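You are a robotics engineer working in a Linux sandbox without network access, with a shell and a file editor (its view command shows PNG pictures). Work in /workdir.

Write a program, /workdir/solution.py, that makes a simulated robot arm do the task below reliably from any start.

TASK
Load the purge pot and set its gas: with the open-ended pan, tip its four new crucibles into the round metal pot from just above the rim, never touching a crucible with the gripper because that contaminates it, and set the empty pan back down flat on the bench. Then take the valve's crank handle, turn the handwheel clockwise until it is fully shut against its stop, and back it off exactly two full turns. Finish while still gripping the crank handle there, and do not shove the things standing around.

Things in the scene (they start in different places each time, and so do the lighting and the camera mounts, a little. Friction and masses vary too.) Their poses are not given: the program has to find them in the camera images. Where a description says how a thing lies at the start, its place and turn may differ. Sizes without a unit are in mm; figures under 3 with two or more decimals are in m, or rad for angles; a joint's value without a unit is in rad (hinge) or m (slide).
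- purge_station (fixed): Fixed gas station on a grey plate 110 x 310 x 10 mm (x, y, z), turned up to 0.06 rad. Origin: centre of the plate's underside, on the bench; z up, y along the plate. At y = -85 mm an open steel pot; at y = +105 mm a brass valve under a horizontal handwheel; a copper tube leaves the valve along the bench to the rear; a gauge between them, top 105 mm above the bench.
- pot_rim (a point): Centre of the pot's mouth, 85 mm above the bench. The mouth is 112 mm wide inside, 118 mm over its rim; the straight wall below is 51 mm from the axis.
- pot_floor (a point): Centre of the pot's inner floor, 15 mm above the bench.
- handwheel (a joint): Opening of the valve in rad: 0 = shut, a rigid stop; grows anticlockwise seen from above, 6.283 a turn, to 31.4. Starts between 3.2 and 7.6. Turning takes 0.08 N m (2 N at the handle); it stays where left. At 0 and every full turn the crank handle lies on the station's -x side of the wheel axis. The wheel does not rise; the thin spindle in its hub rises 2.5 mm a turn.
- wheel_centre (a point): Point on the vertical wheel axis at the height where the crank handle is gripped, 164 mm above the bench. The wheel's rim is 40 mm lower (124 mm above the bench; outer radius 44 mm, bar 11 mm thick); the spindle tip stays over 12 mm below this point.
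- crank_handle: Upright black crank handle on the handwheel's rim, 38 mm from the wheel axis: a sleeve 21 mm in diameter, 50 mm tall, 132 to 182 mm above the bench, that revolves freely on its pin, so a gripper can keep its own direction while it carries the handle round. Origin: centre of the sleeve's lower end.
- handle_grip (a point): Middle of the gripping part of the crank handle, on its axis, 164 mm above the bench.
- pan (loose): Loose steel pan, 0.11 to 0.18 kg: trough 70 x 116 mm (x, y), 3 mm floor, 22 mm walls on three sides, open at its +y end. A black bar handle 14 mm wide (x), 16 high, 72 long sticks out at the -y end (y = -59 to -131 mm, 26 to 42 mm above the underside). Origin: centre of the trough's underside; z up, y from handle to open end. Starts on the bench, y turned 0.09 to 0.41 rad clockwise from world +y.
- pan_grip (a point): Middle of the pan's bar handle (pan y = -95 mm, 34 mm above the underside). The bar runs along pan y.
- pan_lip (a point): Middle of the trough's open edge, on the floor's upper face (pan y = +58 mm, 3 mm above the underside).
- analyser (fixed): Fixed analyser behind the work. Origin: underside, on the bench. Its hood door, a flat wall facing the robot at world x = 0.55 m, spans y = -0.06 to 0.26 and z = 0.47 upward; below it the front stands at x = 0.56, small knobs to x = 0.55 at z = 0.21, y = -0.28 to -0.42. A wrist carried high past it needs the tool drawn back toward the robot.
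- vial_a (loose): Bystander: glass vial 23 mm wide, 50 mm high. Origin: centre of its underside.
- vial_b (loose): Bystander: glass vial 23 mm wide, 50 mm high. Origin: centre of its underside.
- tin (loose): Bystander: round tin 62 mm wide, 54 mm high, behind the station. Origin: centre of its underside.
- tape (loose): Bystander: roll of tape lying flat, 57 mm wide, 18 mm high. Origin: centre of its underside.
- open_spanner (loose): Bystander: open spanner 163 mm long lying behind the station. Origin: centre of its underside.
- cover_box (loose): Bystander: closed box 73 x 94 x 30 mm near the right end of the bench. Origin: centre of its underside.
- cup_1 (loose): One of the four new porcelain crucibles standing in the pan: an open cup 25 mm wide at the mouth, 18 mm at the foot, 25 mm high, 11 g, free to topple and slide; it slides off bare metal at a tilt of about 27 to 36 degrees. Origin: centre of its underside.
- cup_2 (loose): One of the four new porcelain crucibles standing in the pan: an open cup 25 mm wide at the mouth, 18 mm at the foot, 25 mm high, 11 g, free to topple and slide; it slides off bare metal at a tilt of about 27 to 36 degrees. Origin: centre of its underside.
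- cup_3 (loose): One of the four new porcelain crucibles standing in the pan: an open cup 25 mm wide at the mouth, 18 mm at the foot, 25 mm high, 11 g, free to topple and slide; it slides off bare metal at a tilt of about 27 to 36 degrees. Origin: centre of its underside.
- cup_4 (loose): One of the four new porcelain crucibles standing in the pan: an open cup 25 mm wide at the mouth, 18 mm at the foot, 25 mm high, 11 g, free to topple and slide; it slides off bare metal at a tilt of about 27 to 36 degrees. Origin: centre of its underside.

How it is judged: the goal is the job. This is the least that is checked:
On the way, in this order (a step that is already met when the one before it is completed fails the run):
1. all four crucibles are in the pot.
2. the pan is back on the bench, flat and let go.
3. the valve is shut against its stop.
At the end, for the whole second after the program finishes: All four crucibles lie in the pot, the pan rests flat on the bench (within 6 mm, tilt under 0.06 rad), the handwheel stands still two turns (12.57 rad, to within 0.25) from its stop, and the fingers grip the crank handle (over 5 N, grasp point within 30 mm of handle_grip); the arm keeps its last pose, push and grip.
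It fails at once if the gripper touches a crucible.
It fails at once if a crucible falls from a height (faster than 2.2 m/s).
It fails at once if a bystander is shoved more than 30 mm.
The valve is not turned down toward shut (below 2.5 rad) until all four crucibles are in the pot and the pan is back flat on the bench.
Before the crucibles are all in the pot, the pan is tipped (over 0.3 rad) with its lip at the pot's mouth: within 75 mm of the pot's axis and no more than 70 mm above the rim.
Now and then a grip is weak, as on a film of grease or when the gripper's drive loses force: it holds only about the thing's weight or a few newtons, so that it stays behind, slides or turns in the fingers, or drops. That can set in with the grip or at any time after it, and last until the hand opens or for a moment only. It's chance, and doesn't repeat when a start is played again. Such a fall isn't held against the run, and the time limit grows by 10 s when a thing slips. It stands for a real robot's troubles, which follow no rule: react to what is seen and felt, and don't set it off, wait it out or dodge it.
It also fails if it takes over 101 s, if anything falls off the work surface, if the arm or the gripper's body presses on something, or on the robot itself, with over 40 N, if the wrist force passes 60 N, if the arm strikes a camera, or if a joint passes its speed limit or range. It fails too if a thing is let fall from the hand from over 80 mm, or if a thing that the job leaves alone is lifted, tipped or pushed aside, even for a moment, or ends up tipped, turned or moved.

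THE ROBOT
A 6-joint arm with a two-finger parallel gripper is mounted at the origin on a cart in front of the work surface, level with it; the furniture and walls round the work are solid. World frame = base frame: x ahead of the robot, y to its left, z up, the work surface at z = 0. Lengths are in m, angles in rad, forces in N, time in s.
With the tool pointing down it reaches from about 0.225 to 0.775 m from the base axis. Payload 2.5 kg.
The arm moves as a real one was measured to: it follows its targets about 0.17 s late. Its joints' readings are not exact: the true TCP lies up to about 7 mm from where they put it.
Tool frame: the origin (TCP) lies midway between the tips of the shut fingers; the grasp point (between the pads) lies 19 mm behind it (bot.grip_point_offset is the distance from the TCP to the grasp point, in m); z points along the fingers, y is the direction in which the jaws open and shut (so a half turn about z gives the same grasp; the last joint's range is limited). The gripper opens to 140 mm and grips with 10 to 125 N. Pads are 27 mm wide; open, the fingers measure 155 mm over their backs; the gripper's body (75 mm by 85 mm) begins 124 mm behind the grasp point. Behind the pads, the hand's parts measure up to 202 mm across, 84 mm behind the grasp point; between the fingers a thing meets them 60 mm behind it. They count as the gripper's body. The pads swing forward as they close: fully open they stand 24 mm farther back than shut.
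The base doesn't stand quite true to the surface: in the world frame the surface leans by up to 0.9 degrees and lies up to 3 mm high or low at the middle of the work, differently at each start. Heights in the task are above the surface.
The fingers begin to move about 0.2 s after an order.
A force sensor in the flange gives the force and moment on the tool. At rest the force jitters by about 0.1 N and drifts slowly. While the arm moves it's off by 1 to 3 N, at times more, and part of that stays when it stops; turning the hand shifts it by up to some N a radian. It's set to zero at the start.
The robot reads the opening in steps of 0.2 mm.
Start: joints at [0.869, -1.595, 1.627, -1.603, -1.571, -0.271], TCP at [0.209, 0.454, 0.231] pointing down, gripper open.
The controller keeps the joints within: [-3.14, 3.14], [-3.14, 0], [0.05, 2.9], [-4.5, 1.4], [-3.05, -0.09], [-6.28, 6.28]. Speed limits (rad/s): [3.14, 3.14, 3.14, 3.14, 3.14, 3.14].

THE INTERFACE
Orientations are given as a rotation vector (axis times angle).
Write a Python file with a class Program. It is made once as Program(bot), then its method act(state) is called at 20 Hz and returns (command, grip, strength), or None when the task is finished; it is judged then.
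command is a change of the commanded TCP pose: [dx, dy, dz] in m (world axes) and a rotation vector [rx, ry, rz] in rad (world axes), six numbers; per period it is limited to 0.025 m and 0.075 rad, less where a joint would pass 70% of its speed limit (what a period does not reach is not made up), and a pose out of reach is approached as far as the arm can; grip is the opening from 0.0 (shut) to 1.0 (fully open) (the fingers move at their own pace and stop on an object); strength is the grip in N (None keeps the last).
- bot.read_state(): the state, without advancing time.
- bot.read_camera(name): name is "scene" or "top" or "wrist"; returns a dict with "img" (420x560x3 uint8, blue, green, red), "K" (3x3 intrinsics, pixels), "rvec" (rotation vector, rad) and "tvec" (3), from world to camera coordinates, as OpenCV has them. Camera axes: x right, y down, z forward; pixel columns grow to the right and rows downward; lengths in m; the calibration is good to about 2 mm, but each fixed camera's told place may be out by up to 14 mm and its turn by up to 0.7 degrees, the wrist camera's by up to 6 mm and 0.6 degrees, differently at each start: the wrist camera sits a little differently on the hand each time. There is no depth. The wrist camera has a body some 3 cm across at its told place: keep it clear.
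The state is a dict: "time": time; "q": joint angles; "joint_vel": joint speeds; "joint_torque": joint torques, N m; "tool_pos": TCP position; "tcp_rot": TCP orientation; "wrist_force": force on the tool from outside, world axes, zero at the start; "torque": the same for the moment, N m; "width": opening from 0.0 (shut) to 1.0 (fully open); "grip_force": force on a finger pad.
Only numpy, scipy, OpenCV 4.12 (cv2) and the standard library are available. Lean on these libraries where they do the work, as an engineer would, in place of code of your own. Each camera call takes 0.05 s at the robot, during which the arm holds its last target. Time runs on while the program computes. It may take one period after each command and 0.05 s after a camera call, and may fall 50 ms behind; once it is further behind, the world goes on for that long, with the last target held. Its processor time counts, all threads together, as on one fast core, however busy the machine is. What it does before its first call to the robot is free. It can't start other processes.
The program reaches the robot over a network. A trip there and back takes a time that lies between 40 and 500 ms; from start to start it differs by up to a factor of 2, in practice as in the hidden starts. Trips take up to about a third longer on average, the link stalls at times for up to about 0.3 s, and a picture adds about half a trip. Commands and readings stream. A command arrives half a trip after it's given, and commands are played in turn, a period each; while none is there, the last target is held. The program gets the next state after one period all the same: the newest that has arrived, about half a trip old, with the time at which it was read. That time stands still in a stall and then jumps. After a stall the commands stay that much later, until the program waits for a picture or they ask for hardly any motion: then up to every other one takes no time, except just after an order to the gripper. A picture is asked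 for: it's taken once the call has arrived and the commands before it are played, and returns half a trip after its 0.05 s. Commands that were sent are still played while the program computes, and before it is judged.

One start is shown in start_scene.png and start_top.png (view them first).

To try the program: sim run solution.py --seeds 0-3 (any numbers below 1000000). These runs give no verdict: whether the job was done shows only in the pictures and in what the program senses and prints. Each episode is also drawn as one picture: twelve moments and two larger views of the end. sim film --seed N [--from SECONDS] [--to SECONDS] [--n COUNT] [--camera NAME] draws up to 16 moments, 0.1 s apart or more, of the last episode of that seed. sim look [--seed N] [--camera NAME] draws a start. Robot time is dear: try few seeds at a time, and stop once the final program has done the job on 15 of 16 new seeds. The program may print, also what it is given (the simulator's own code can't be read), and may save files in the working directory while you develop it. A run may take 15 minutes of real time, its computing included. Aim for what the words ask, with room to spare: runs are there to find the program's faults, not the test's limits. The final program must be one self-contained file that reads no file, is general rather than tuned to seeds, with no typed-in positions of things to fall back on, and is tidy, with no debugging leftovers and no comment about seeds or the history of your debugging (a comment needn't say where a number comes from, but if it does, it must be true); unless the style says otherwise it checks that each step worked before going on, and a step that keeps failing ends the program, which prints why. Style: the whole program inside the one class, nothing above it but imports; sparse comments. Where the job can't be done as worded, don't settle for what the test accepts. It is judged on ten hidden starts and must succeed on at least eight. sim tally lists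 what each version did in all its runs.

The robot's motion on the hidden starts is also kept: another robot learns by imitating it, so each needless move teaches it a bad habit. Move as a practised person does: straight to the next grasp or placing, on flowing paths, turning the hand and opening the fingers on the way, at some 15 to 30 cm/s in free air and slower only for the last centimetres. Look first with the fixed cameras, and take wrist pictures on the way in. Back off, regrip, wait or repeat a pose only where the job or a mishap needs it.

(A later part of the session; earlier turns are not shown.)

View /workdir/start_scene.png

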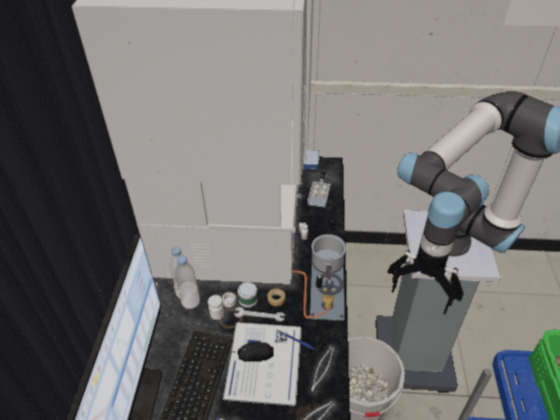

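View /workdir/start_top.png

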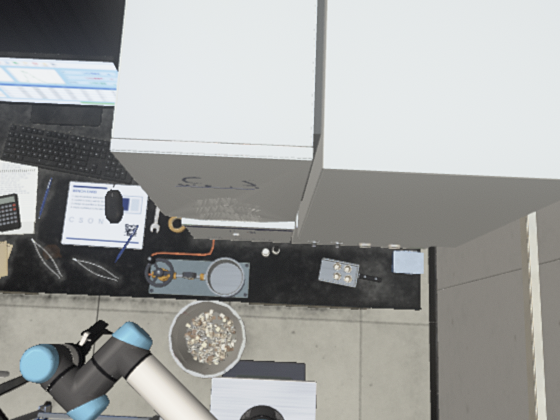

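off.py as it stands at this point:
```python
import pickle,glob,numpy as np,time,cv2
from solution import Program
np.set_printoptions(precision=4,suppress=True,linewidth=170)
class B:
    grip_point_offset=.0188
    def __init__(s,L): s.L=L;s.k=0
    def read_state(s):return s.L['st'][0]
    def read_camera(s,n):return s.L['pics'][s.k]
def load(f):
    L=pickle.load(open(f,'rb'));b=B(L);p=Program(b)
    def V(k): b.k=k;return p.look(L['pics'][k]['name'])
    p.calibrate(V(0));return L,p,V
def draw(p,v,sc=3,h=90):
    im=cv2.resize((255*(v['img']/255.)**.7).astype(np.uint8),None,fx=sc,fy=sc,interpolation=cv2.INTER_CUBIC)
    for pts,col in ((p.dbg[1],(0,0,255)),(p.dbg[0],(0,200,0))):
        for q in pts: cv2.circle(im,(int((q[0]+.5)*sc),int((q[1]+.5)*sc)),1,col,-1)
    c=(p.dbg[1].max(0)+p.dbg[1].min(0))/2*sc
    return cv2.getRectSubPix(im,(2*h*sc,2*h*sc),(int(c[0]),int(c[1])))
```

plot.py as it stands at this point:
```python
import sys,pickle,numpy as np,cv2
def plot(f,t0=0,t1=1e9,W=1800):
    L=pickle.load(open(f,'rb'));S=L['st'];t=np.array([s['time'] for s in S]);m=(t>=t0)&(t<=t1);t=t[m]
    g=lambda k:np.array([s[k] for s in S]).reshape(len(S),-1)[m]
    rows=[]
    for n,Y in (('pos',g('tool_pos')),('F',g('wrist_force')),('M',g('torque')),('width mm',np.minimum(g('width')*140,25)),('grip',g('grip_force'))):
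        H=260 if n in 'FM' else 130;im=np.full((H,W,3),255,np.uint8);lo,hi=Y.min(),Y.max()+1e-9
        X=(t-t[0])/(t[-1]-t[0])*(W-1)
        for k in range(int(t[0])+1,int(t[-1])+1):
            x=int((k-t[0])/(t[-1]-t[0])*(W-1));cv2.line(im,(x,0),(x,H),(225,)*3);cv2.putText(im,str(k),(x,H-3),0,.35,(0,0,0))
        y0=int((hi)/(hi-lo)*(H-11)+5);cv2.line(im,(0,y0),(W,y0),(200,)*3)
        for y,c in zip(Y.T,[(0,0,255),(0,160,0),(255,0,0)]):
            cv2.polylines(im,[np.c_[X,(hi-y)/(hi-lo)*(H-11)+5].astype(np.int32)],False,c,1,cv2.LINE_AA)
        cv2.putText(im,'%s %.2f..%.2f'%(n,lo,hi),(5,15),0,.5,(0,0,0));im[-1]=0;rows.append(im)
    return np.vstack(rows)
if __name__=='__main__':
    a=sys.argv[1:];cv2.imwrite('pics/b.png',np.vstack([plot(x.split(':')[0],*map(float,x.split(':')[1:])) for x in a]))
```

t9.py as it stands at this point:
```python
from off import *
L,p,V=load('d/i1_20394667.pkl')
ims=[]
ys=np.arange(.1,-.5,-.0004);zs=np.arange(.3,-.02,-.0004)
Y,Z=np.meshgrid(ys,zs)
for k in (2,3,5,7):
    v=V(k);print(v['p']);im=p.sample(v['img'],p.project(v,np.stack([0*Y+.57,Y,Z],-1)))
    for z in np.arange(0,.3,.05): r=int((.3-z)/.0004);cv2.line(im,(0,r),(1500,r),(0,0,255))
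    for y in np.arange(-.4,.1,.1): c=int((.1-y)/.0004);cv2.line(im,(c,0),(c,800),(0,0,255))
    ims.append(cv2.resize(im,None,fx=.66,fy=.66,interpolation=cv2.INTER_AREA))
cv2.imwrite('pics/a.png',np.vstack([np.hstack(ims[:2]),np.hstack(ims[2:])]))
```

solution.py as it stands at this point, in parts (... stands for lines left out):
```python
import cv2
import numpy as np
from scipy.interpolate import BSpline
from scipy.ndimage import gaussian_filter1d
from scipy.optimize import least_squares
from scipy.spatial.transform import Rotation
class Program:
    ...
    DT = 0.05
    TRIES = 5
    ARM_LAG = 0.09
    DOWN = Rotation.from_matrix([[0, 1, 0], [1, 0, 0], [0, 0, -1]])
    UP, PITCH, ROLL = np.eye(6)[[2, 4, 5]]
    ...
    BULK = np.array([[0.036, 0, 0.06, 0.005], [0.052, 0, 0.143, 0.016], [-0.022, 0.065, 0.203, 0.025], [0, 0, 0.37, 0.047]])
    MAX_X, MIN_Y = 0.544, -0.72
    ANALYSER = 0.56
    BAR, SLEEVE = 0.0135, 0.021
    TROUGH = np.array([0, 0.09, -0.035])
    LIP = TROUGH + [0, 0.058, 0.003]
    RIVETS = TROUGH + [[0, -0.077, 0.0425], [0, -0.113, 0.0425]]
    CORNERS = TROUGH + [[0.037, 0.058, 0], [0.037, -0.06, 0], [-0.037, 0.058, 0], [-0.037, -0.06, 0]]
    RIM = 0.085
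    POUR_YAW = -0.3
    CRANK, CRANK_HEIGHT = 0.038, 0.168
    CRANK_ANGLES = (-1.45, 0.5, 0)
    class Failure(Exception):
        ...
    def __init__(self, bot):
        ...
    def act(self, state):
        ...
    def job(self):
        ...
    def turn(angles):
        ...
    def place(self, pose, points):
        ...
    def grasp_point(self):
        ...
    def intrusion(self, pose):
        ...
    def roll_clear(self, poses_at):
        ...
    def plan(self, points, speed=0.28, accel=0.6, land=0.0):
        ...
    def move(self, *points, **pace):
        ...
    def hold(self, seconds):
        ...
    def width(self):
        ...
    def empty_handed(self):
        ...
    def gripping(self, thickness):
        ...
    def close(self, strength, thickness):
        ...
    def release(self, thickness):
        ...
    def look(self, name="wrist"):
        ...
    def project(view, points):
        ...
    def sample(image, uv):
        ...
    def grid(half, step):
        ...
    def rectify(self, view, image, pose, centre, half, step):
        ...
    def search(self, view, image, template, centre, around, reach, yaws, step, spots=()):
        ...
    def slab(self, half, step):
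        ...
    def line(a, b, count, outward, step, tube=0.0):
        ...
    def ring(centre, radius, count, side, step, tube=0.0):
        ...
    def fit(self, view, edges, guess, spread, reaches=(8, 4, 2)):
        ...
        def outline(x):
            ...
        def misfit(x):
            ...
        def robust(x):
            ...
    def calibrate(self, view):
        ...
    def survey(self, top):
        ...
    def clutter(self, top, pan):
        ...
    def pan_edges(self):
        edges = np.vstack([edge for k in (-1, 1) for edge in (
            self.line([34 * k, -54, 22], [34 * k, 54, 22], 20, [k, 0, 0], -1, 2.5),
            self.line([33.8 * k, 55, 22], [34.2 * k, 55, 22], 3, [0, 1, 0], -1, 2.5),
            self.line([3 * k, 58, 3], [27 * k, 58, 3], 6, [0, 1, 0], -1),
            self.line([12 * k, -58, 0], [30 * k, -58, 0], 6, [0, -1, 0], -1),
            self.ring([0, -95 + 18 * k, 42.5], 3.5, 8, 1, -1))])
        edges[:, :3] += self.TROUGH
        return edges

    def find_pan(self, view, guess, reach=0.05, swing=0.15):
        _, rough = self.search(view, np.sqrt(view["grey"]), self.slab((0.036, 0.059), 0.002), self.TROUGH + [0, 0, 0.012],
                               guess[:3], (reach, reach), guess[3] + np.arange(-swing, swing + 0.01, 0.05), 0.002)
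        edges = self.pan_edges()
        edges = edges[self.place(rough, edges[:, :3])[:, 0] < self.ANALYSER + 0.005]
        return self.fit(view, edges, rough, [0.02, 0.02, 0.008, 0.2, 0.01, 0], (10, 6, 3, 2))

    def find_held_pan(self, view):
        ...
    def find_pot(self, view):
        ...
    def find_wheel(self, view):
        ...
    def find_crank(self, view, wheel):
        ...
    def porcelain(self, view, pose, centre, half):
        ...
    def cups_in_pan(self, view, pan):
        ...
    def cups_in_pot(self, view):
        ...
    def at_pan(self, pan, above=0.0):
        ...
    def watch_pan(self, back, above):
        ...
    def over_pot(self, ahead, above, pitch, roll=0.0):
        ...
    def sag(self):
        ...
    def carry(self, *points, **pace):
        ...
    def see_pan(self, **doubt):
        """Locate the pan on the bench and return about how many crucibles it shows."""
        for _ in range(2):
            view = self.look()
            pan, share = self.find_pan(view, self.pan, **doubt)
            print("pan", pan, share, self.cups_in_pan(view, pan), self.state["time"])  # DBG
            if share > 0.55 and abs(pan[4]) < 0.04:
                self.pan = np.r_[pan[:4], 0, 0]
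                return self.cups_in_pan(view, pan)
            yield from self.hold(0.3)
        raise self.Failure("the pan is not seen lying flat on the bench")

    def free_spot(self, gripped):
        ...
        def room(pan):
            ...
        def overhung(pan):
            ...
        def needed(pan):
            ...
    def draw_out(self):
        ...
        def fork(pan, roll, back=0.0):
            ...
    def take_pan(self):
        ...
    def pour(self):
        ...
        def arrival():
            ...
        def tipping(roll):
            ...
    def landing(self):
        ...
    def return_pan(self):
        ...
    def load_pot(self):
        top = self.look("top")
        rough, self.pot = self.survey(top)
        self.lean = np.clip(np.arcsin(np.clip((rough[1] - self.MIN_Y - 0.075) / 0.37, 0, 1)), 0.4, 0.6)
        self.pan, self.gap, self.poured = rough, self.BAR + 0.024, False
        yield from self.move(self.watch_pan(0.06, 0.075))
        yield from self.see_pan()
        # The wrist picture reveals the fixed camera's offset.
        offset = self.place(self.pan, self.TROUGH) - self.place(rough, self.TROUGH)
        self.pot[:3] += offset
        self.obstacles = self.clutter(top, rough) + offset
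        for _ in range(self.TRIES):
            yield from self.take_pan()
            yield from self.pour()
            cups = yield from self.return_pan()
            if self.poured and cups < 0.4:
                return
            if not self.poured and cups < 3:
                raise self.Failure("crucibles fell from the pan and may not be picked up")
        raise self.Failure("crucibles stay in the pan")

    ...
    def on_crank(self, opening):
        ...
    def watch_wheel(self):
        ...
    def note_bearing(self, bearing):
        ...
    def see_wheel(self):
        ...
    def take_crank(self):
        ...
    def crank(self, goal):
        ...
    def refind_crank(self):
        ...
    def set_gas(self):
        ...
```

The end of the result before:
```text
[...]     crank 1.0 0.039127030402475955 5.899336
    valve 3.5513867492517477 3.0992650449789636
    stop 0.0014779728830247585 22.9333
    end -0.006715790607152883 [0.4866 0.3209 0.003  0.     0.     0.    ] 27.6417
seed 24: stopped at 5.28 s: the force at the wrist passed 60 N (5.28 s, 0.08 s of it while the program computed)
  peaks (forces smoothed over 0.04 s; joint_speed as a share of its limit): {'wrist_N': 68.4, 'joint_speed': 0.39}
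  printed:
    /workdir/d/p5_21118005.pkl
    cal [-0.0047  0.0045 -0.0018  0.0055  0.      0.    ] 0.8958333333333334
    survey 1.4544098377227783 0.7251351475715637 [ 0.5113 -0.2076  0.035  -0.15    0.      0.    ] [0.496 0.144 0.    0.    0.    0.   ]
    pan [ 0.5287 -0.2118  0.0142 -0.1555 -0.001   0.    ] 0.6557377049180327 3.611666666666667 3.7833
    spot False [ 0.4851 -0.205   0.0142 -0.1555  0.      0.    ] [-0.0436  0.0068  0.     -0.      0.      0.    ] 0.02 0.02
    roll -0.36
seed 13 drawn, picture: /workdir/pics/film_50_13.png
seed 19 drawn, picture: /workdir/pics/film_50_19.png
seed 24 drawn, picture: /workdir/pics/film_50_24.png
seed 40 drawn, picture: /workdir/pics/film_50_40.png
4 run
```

```bash
cd /workdir; cat > t15.py <<'E'
from off import *
ims=[]
for f in sorted(glob.glob('d/p5_2111*')):
    L,p,V=load(f);rough,p.pot=p.survey(V(1));pan,q=p.find_pan(V(2),rough);print(pan,q);ims.append(draw(p,V(2),sc=5,h=85))
cv2.imwrite('pics/a.png',np.vstack([np.hstack(ims[:2]),np.hstack(ims[2:])]))
E
python3 t15.py; python3 plot.py d/p5_21117941.pkl:3.5:17 d/p5_21118032.pkl:3.5:17; sim film --seed 19 --from 4.4 --to 9.6 --n 12 --camera wrist
```

View /workdir/pics/a.png

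View /workdir/pics/b.png

```text
cal [-0.0022 -0.0017 -0.0003 -0.0045  0.      0.    ] 0.875
survey 1.4122498035430908 0.8185608386993408 [ 0.5479 -0.2779  0.035  -0.05    0.      0.    ] [ 0.4738  0.2156  0.     -0.05    0.      0.    ]
[ 0.5419 -0.297   0.0307 -0.0188  0.0142  0.    ] 0.8833333333333333
cal [-0.0047  0.0045 -0.0018  0.0055  0.      0.    ] 0.8958333333333334
survey 1.4544098377227783 0.7251351475715637 [ 0.5113 -0.2076  0.035  -0.15    0.      0.    ] [0.496 0.144 0.    0.    0.    0.   ]
[ 0.5287 -0.2118  0.0142 -0.1555 -0.001   0.    ] 0.6557377049180327
cal [-0.0043 -0.0016 -0.0045  0.0081  0.      0.    ] 0.9375
survey 1.2461252212524414 0.7801425457000732 [ 0.5061 -0.2997  0.035  -0.5     0.      0.    ] [ 0.4393  0.2473  0.     -0.05    0.      0.    ]
[ 0.5335 -0.2846  0.035  -0.4946 -0.0102  0.    ] 0.8666666666666667
cal [ 0.0042 -0.0002  0.0026 -0.0028  0.      0.    ] 0.875
survey 1.5033141374588013 0.8040158748626709 [ 0.5228 -0.213   0.035   0.3     0.      0.    ] [ 0.5017  0.227   0.     -0.025   0.      0.    ]
[ 0.5039 -0.2233  0.0317  0.3174  0.019   0.    ] 0.872093023255814
picture: /workdir/pics/part_3_19.png
```

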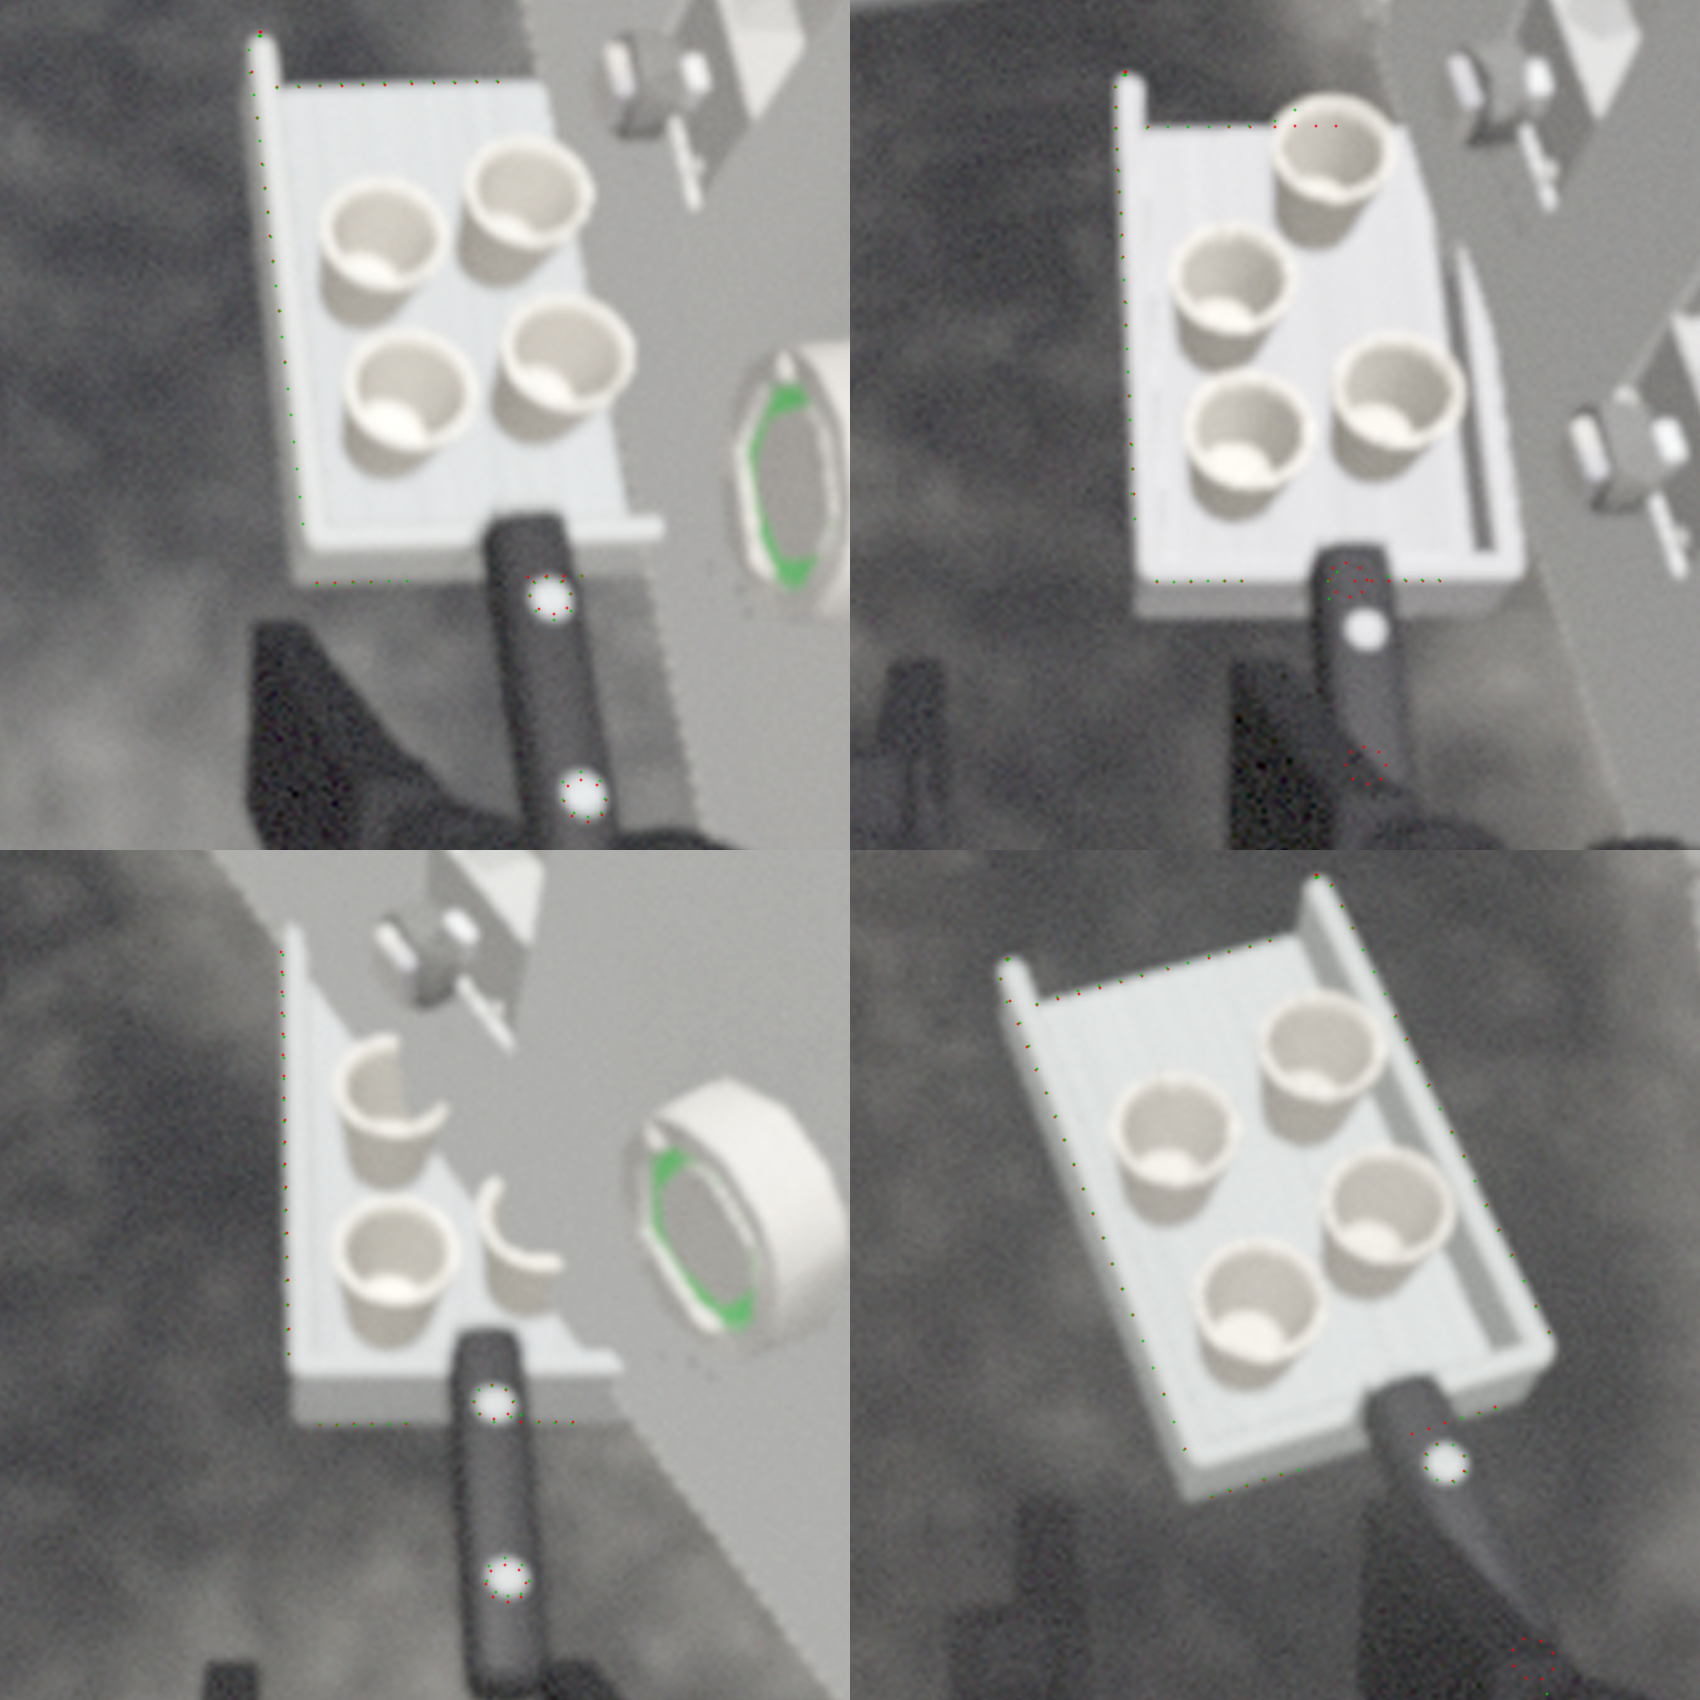

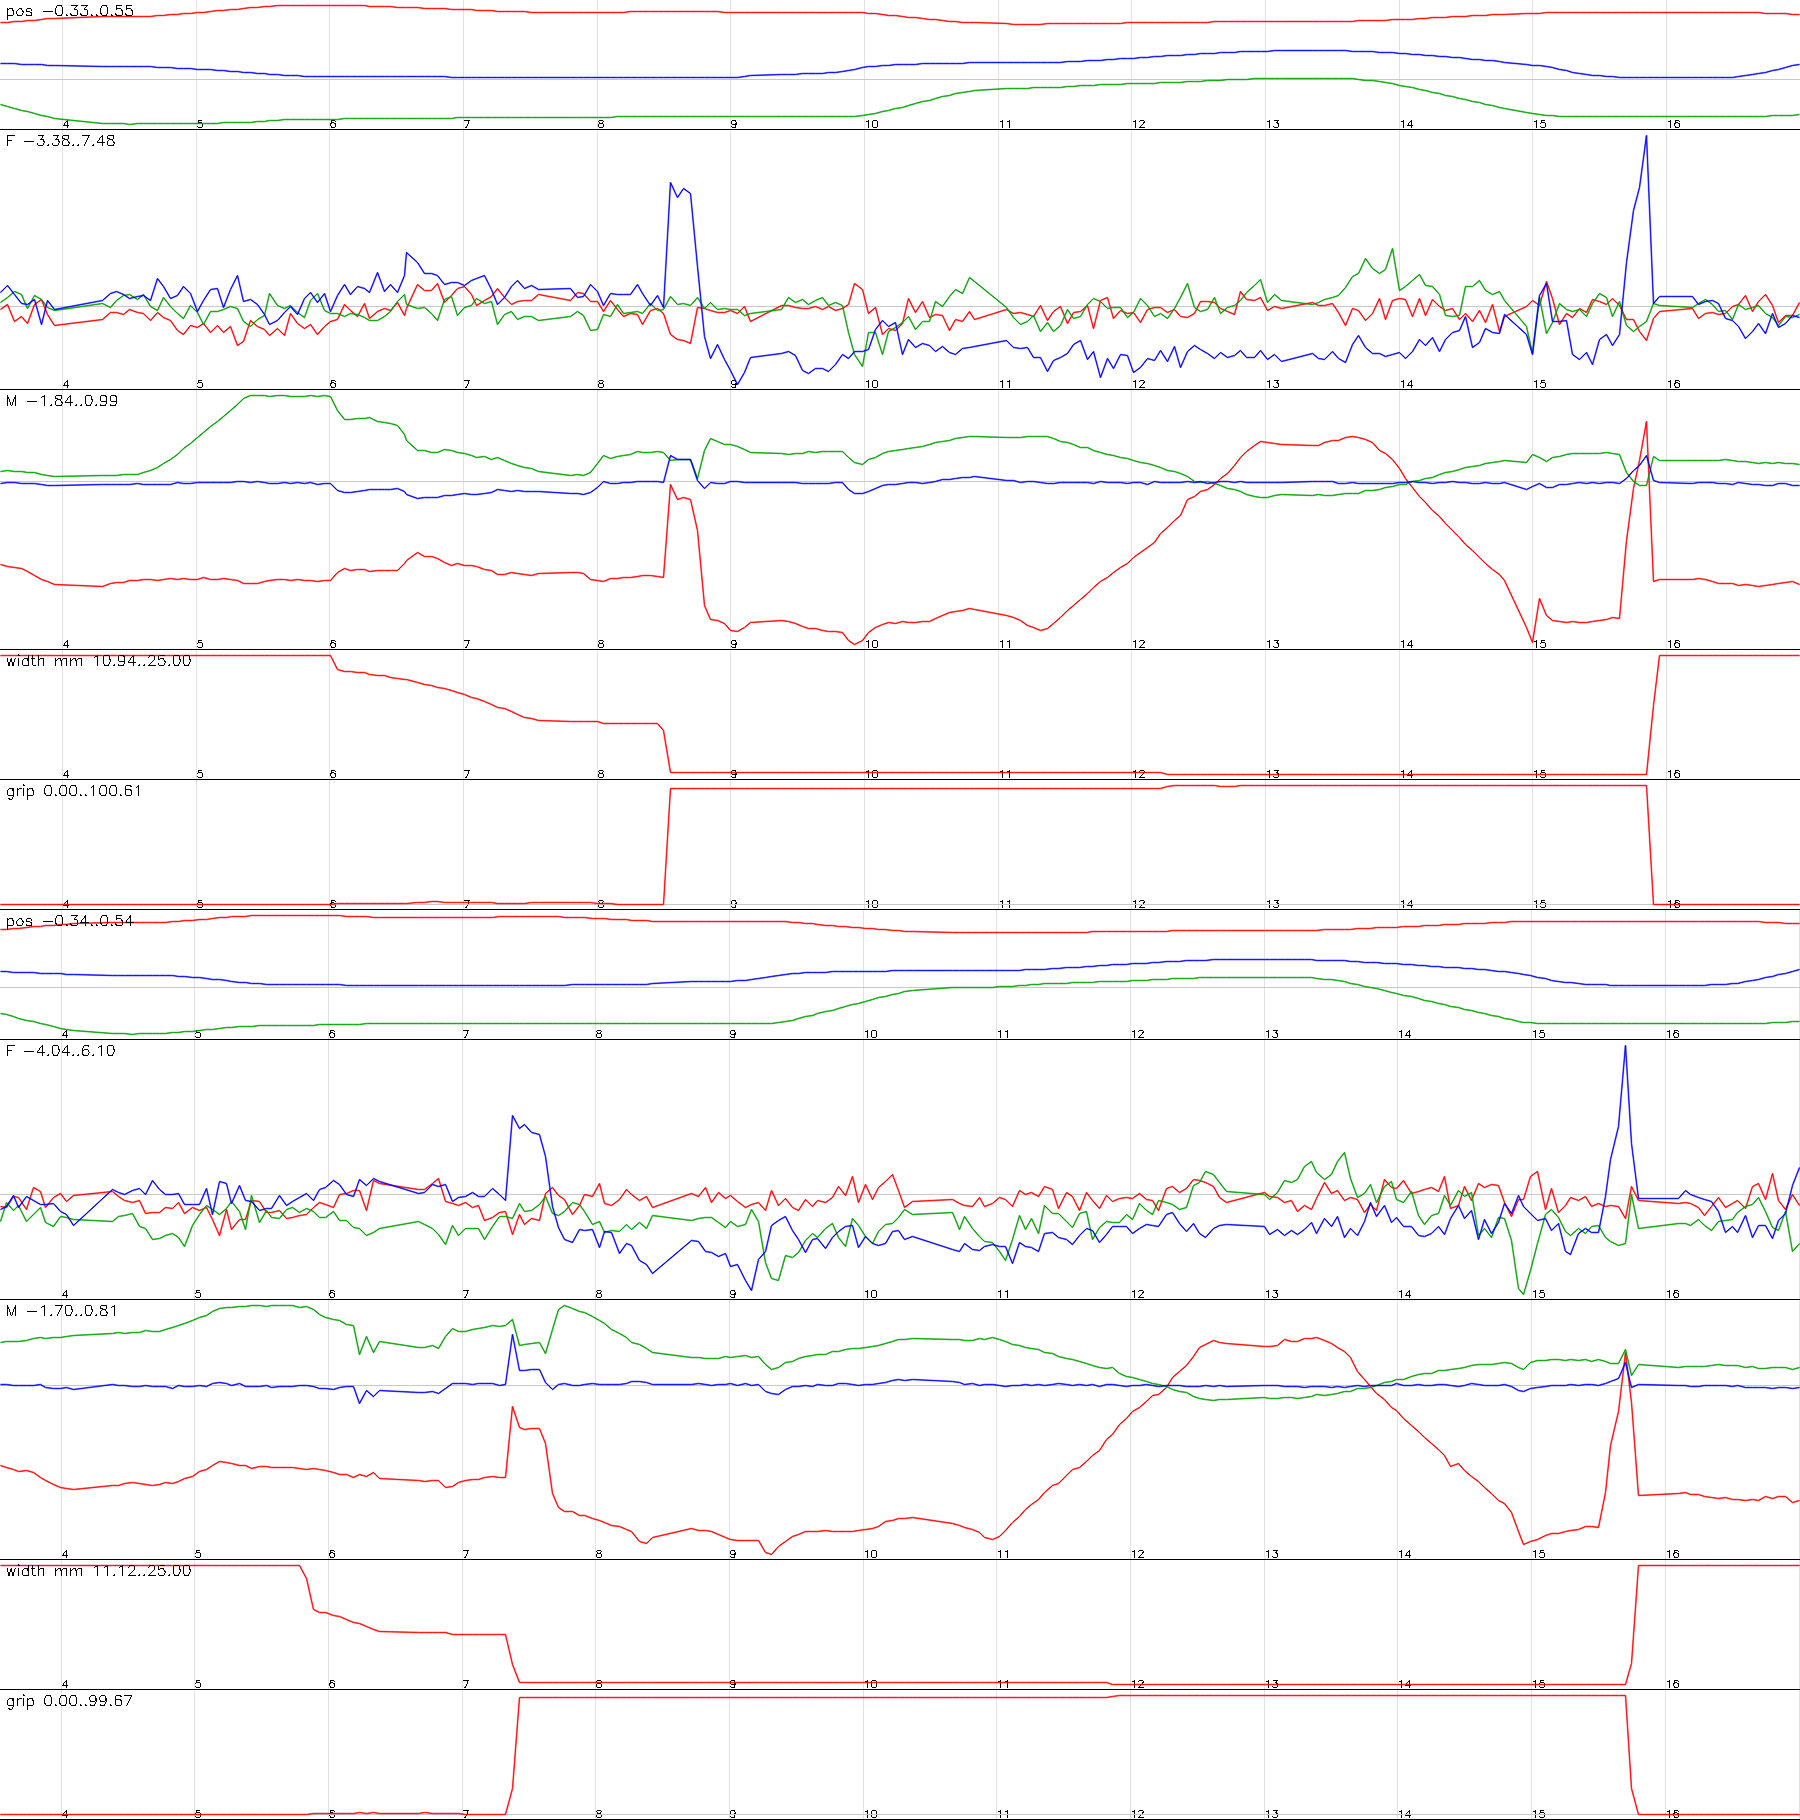

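```bash
cd /workdir; python3 - <<'E'
s=open('solution.py').read()
s=s.replace('''            self.line([12 * k, -58, 0], [30 * k, -58, 0], 6, [0, -1, 0], -1),
''','''            self.line([12 * k, -58, 0], [30 * k, -58, 0], 6, [0, -1, 0], -1),
            self.line([12 * k, -57, 22], [30 * k, -57, 22], 4, [0, -1, 0], 0, 2.5),
''')
s=s.replace('''        return self.fit(view, edges, rough, [0.02, 0.02, 0.008, 0.2, 0.01, 0], (10, 6, 3, 2))
''','''        starts = (np.r_[self.place(rough, [0, y, 0]), rough[3:]] for y in (0, -0.007, 0.007))
        return max((self.fit(view, edges, start, [0.02, 0.02, 0.004, 0.2, 0.008, 0], (6, 3, 2)) for start in starts),
                   key=lambda fit: fit[1])
''').replace('self.watch_pan(0.06, 0.075)','self.watch_pan(0.085, 0.075)')
s=s.replace('if share > 0.55 and abs(pan[4]) < 0.04:','if share > 0.6 and abs(pan[4]) < 0.045 and abs(pan[2] + self.TROUGH[2]) < 0.015:')
open('solution.py','w').write(s)
E
cat > t16.py <<'E'
from off import *
import io,contextlib
for f in sorted(glob.glob('d/p[345]_2*'))+['d/i1_20394667.pkl','d/i1_20394605.pkl']:
    try:
        with contextlib.redirect_stdout(io.StringIO()):
            L,p,V=load(f);rough,p.pot=p.survey(V(1));v=V(2)
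    except Exception: continue
    o=p.fit;R=[]
    def spy(*a): r=o(*a);R.append((round(r[1],2),round(r[0][2]*1e3,1)));return r
    p.fit=spy;t=time.time();pan,q=p.find_pan(v,rough);print(pan,[(float(a),float(b)) for a,b in R],round(time.time()-t,3));p.fit=o
    if 'p4' in f or 'p3' in f:
        p.lean=.6
        for k in (4,5): p.held=-.6*p.PITCH;print('      ',end='');p.find_held_pan(V(k))
E
python3 t16.py
```

View /workdir/pics/part_3_19.png

```text
[ 0.4464 -0.3175  0.0265 -0.1673 -0.0009  0.    ] [(0.91, 26.4), (0.41, 26.9), (0.94, 26.5)] 0.047
      held [ 0.0006  0.0007 -0.0001 -0.0009 -0.6079  0.    ] 0.7127659574468085 0.0011977610067121884
      held [ 0.0005  0.0005 -0.0008  0.0024 -0.6253  0.    ] 0.6595744680851063 0.004118539929333364
[ 0.4662 -0.1628  0.0361 -0.3232 -0.003   0.    ] [(0.97, 36.1), (0.62, 36.3), (0.97, 36.0)] 0.045
      held [ 0.0006  0.0015 -0.0004  0.0005 -0.6136  0.    ] 0.723404255319149 0.0018528863143377206
      held [ 0.0007  0.0013 -0.0009  0.0014 -0.6254  0.    ] 0.6914893617021277 0.003816542270236134
[ 0.4462 -0.2428  0.0287 -0.0248  0.0064  0.    ] [(0.93, 28.6), (0.94, 28.7), (0.93, 28.6)] 0.047
      held [ 0.0005 -0.0003 -0.0006 -0.0039 -0.5998  0.    ] 0.6382978723404256 0.0011147690940182349
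      held [ 0.0007 -0.0007 -0.0013 -0.0018 -0.6063  0.    ] 0.6382978723404256 0.0025801195227678868
[ 0.4823 -0.1707  0.032  -0.218   0.0021  0.    ] [(0.91, 32.0), (0.93, 32.0), (0.91, 32.0)] 0.045
      held [ 0.0006  0.001  -0.0001 -0.0016 -0.61    0.    ] 0.7446808510638298 0.0013979206457023481
      held [ 0.0009  0.0005 -0.0011 -0.002  -0.6256  0.    ] 0.6595744680851063 0.00454426461611819
[ 0.4833 -0.2199  0.0307 -0.3033  0.0061  0.    ] [(0.96, 30.7), (0.95, 30.8), (0.97, 30.7)] 0.043
      held [ 0.0007  0.0015 -0.0011 -0.0002 -0.5958  0.    ] 0.723404255319149 0.0022277628765905483
      held [ 0.0012  0.0005 -0.004   0.0009 -0.6144  0.    ] 0.5212765957446809 0.00570156380388285
[ 0.4545 -0.3558  0.0274 -0.5969  0.0095  0.    ] [(0.93, 27.4), (0.47, 28.3), (0.91, 27.4)] 0.045
      held [ 0.0006  0.0028  0.0001 -0.0005 -0.5948  0.    ] 0.6808510638297872 0.003495250104675792
      held [ 0.0012  0.0014 -0.0024  0.0036 -0.6046  0.    ] 0.5106382978723404 0.003126374181209545
[ 0.4759 -0.2326  0.0356 -0.0206  0.0007  0.    ] [(0.96, 35.6), (0.4, 35.5), (0.96, 35.6)] 0.044
      held [ 0.0004  0.0016 -0.0004 -0.0019 -0.6098  0.    ] 0.7127659574468085 0.0016295417778120743
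      held [ 0.0008  0.0012 -0.0014  0.0018 -0.6275  0.    ] 0.6382978723404256 0.004660264693820878
[ 0.4444 -0.2732  0.0332 -0.5539 -0.0033  0.    ] [(0.97, 33.2), (0.71, 32.7), (0.97, 33.3)] 0.043
      held [ 0.0005 -0.0016 -0.0032 -0.0039 -0.6556  0.    ] 0.6808510638297872 0.011907902729200136
held again [ 0.0005 -0.0017 -0.0035 -0.0042 -0.6547  0.    ] 0.6808510638297872
      held [ 0.0009 -0.0028 -0.0051  0.0046 -0.65    0.    ] 0.5957446808510638 0.013192189195803884
held again [ 0.001  -0.0031 -0.0059  0.004  -0.6464  0.    ] 0.6382978723404256
[ 0.4239 -0.1591  0.0331 -0.1538  0.0049  0.    ] [(0.95, 33.2), (0.96, 33.1), (0.95, 33.2)] 0.047
      held [ 0.0006  0.0013 -0.0004 -0.0011 -0.6018  0.    ] 0.7446808510638298 0.0014809949134300018
      held [ 0.001   0.0001 -0.0023 -0.0009 -0.6145  0.    ] 0.648936170212766 0.004183305594665184
[ 0.4836 -0.2568  0.0335 -0.2005  0.0049  0.    ] [(0.98, 33.5), (0.94, 33.6), (0.98, 33.5)] 0.045
      held [ 0.0008 -0.0069 -0.0147  0.0031 -0.599   0.    ] 0.9042553191489362 0.016149900586112986
held again [ 0.001  -0.0077 -0.0165  0.0043 -0.5894  0.    ] 0.9148936170212766
      held [ 0.0005  0.0011 -0.0002  0.005  -0.5916  0.    ] 0.9148936170212766 0.002146024967895027
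[ 0.5415 -0.2972  0.0321 -0.0213  0.0089  0.    ] [(0.89, 32.1), (0.48, 44.0), (0.89, 32.0)] 0.044
[ 0.5238 -0.2284  0.0334 -0.1545  0.0098  0.    ] [(0.75, 33.4), (0.45, 45.4), (0.38, 33.9)] 0.046
[ 0.5333 -0.2848  0.0358 -0.4955 -0.0083  0.    ] [(0.9, 35.8), (0.56, 36.4), (0.9, 35.7)] 0.042
[ 0.5035 -0.2232  0.0326  0.3148  0.0124  0.    ] [(0.87, 32.6), (0.5, 32.6), (0.87, 32.6)] 0.047
[ 0.4224 -0.2829  0.03   -0.2851 -0.0031  0.    ] [(0.89, 30.0), (0.71, 29.3), (0.87, 29.9)] 0.051
[ 0.4879 -0.1595  0.0336 -0.2123 -0.0013  0.    ] [(0.96, 33.6), (0.83, 32.9), (0.96, 33.6)] 0.044
```

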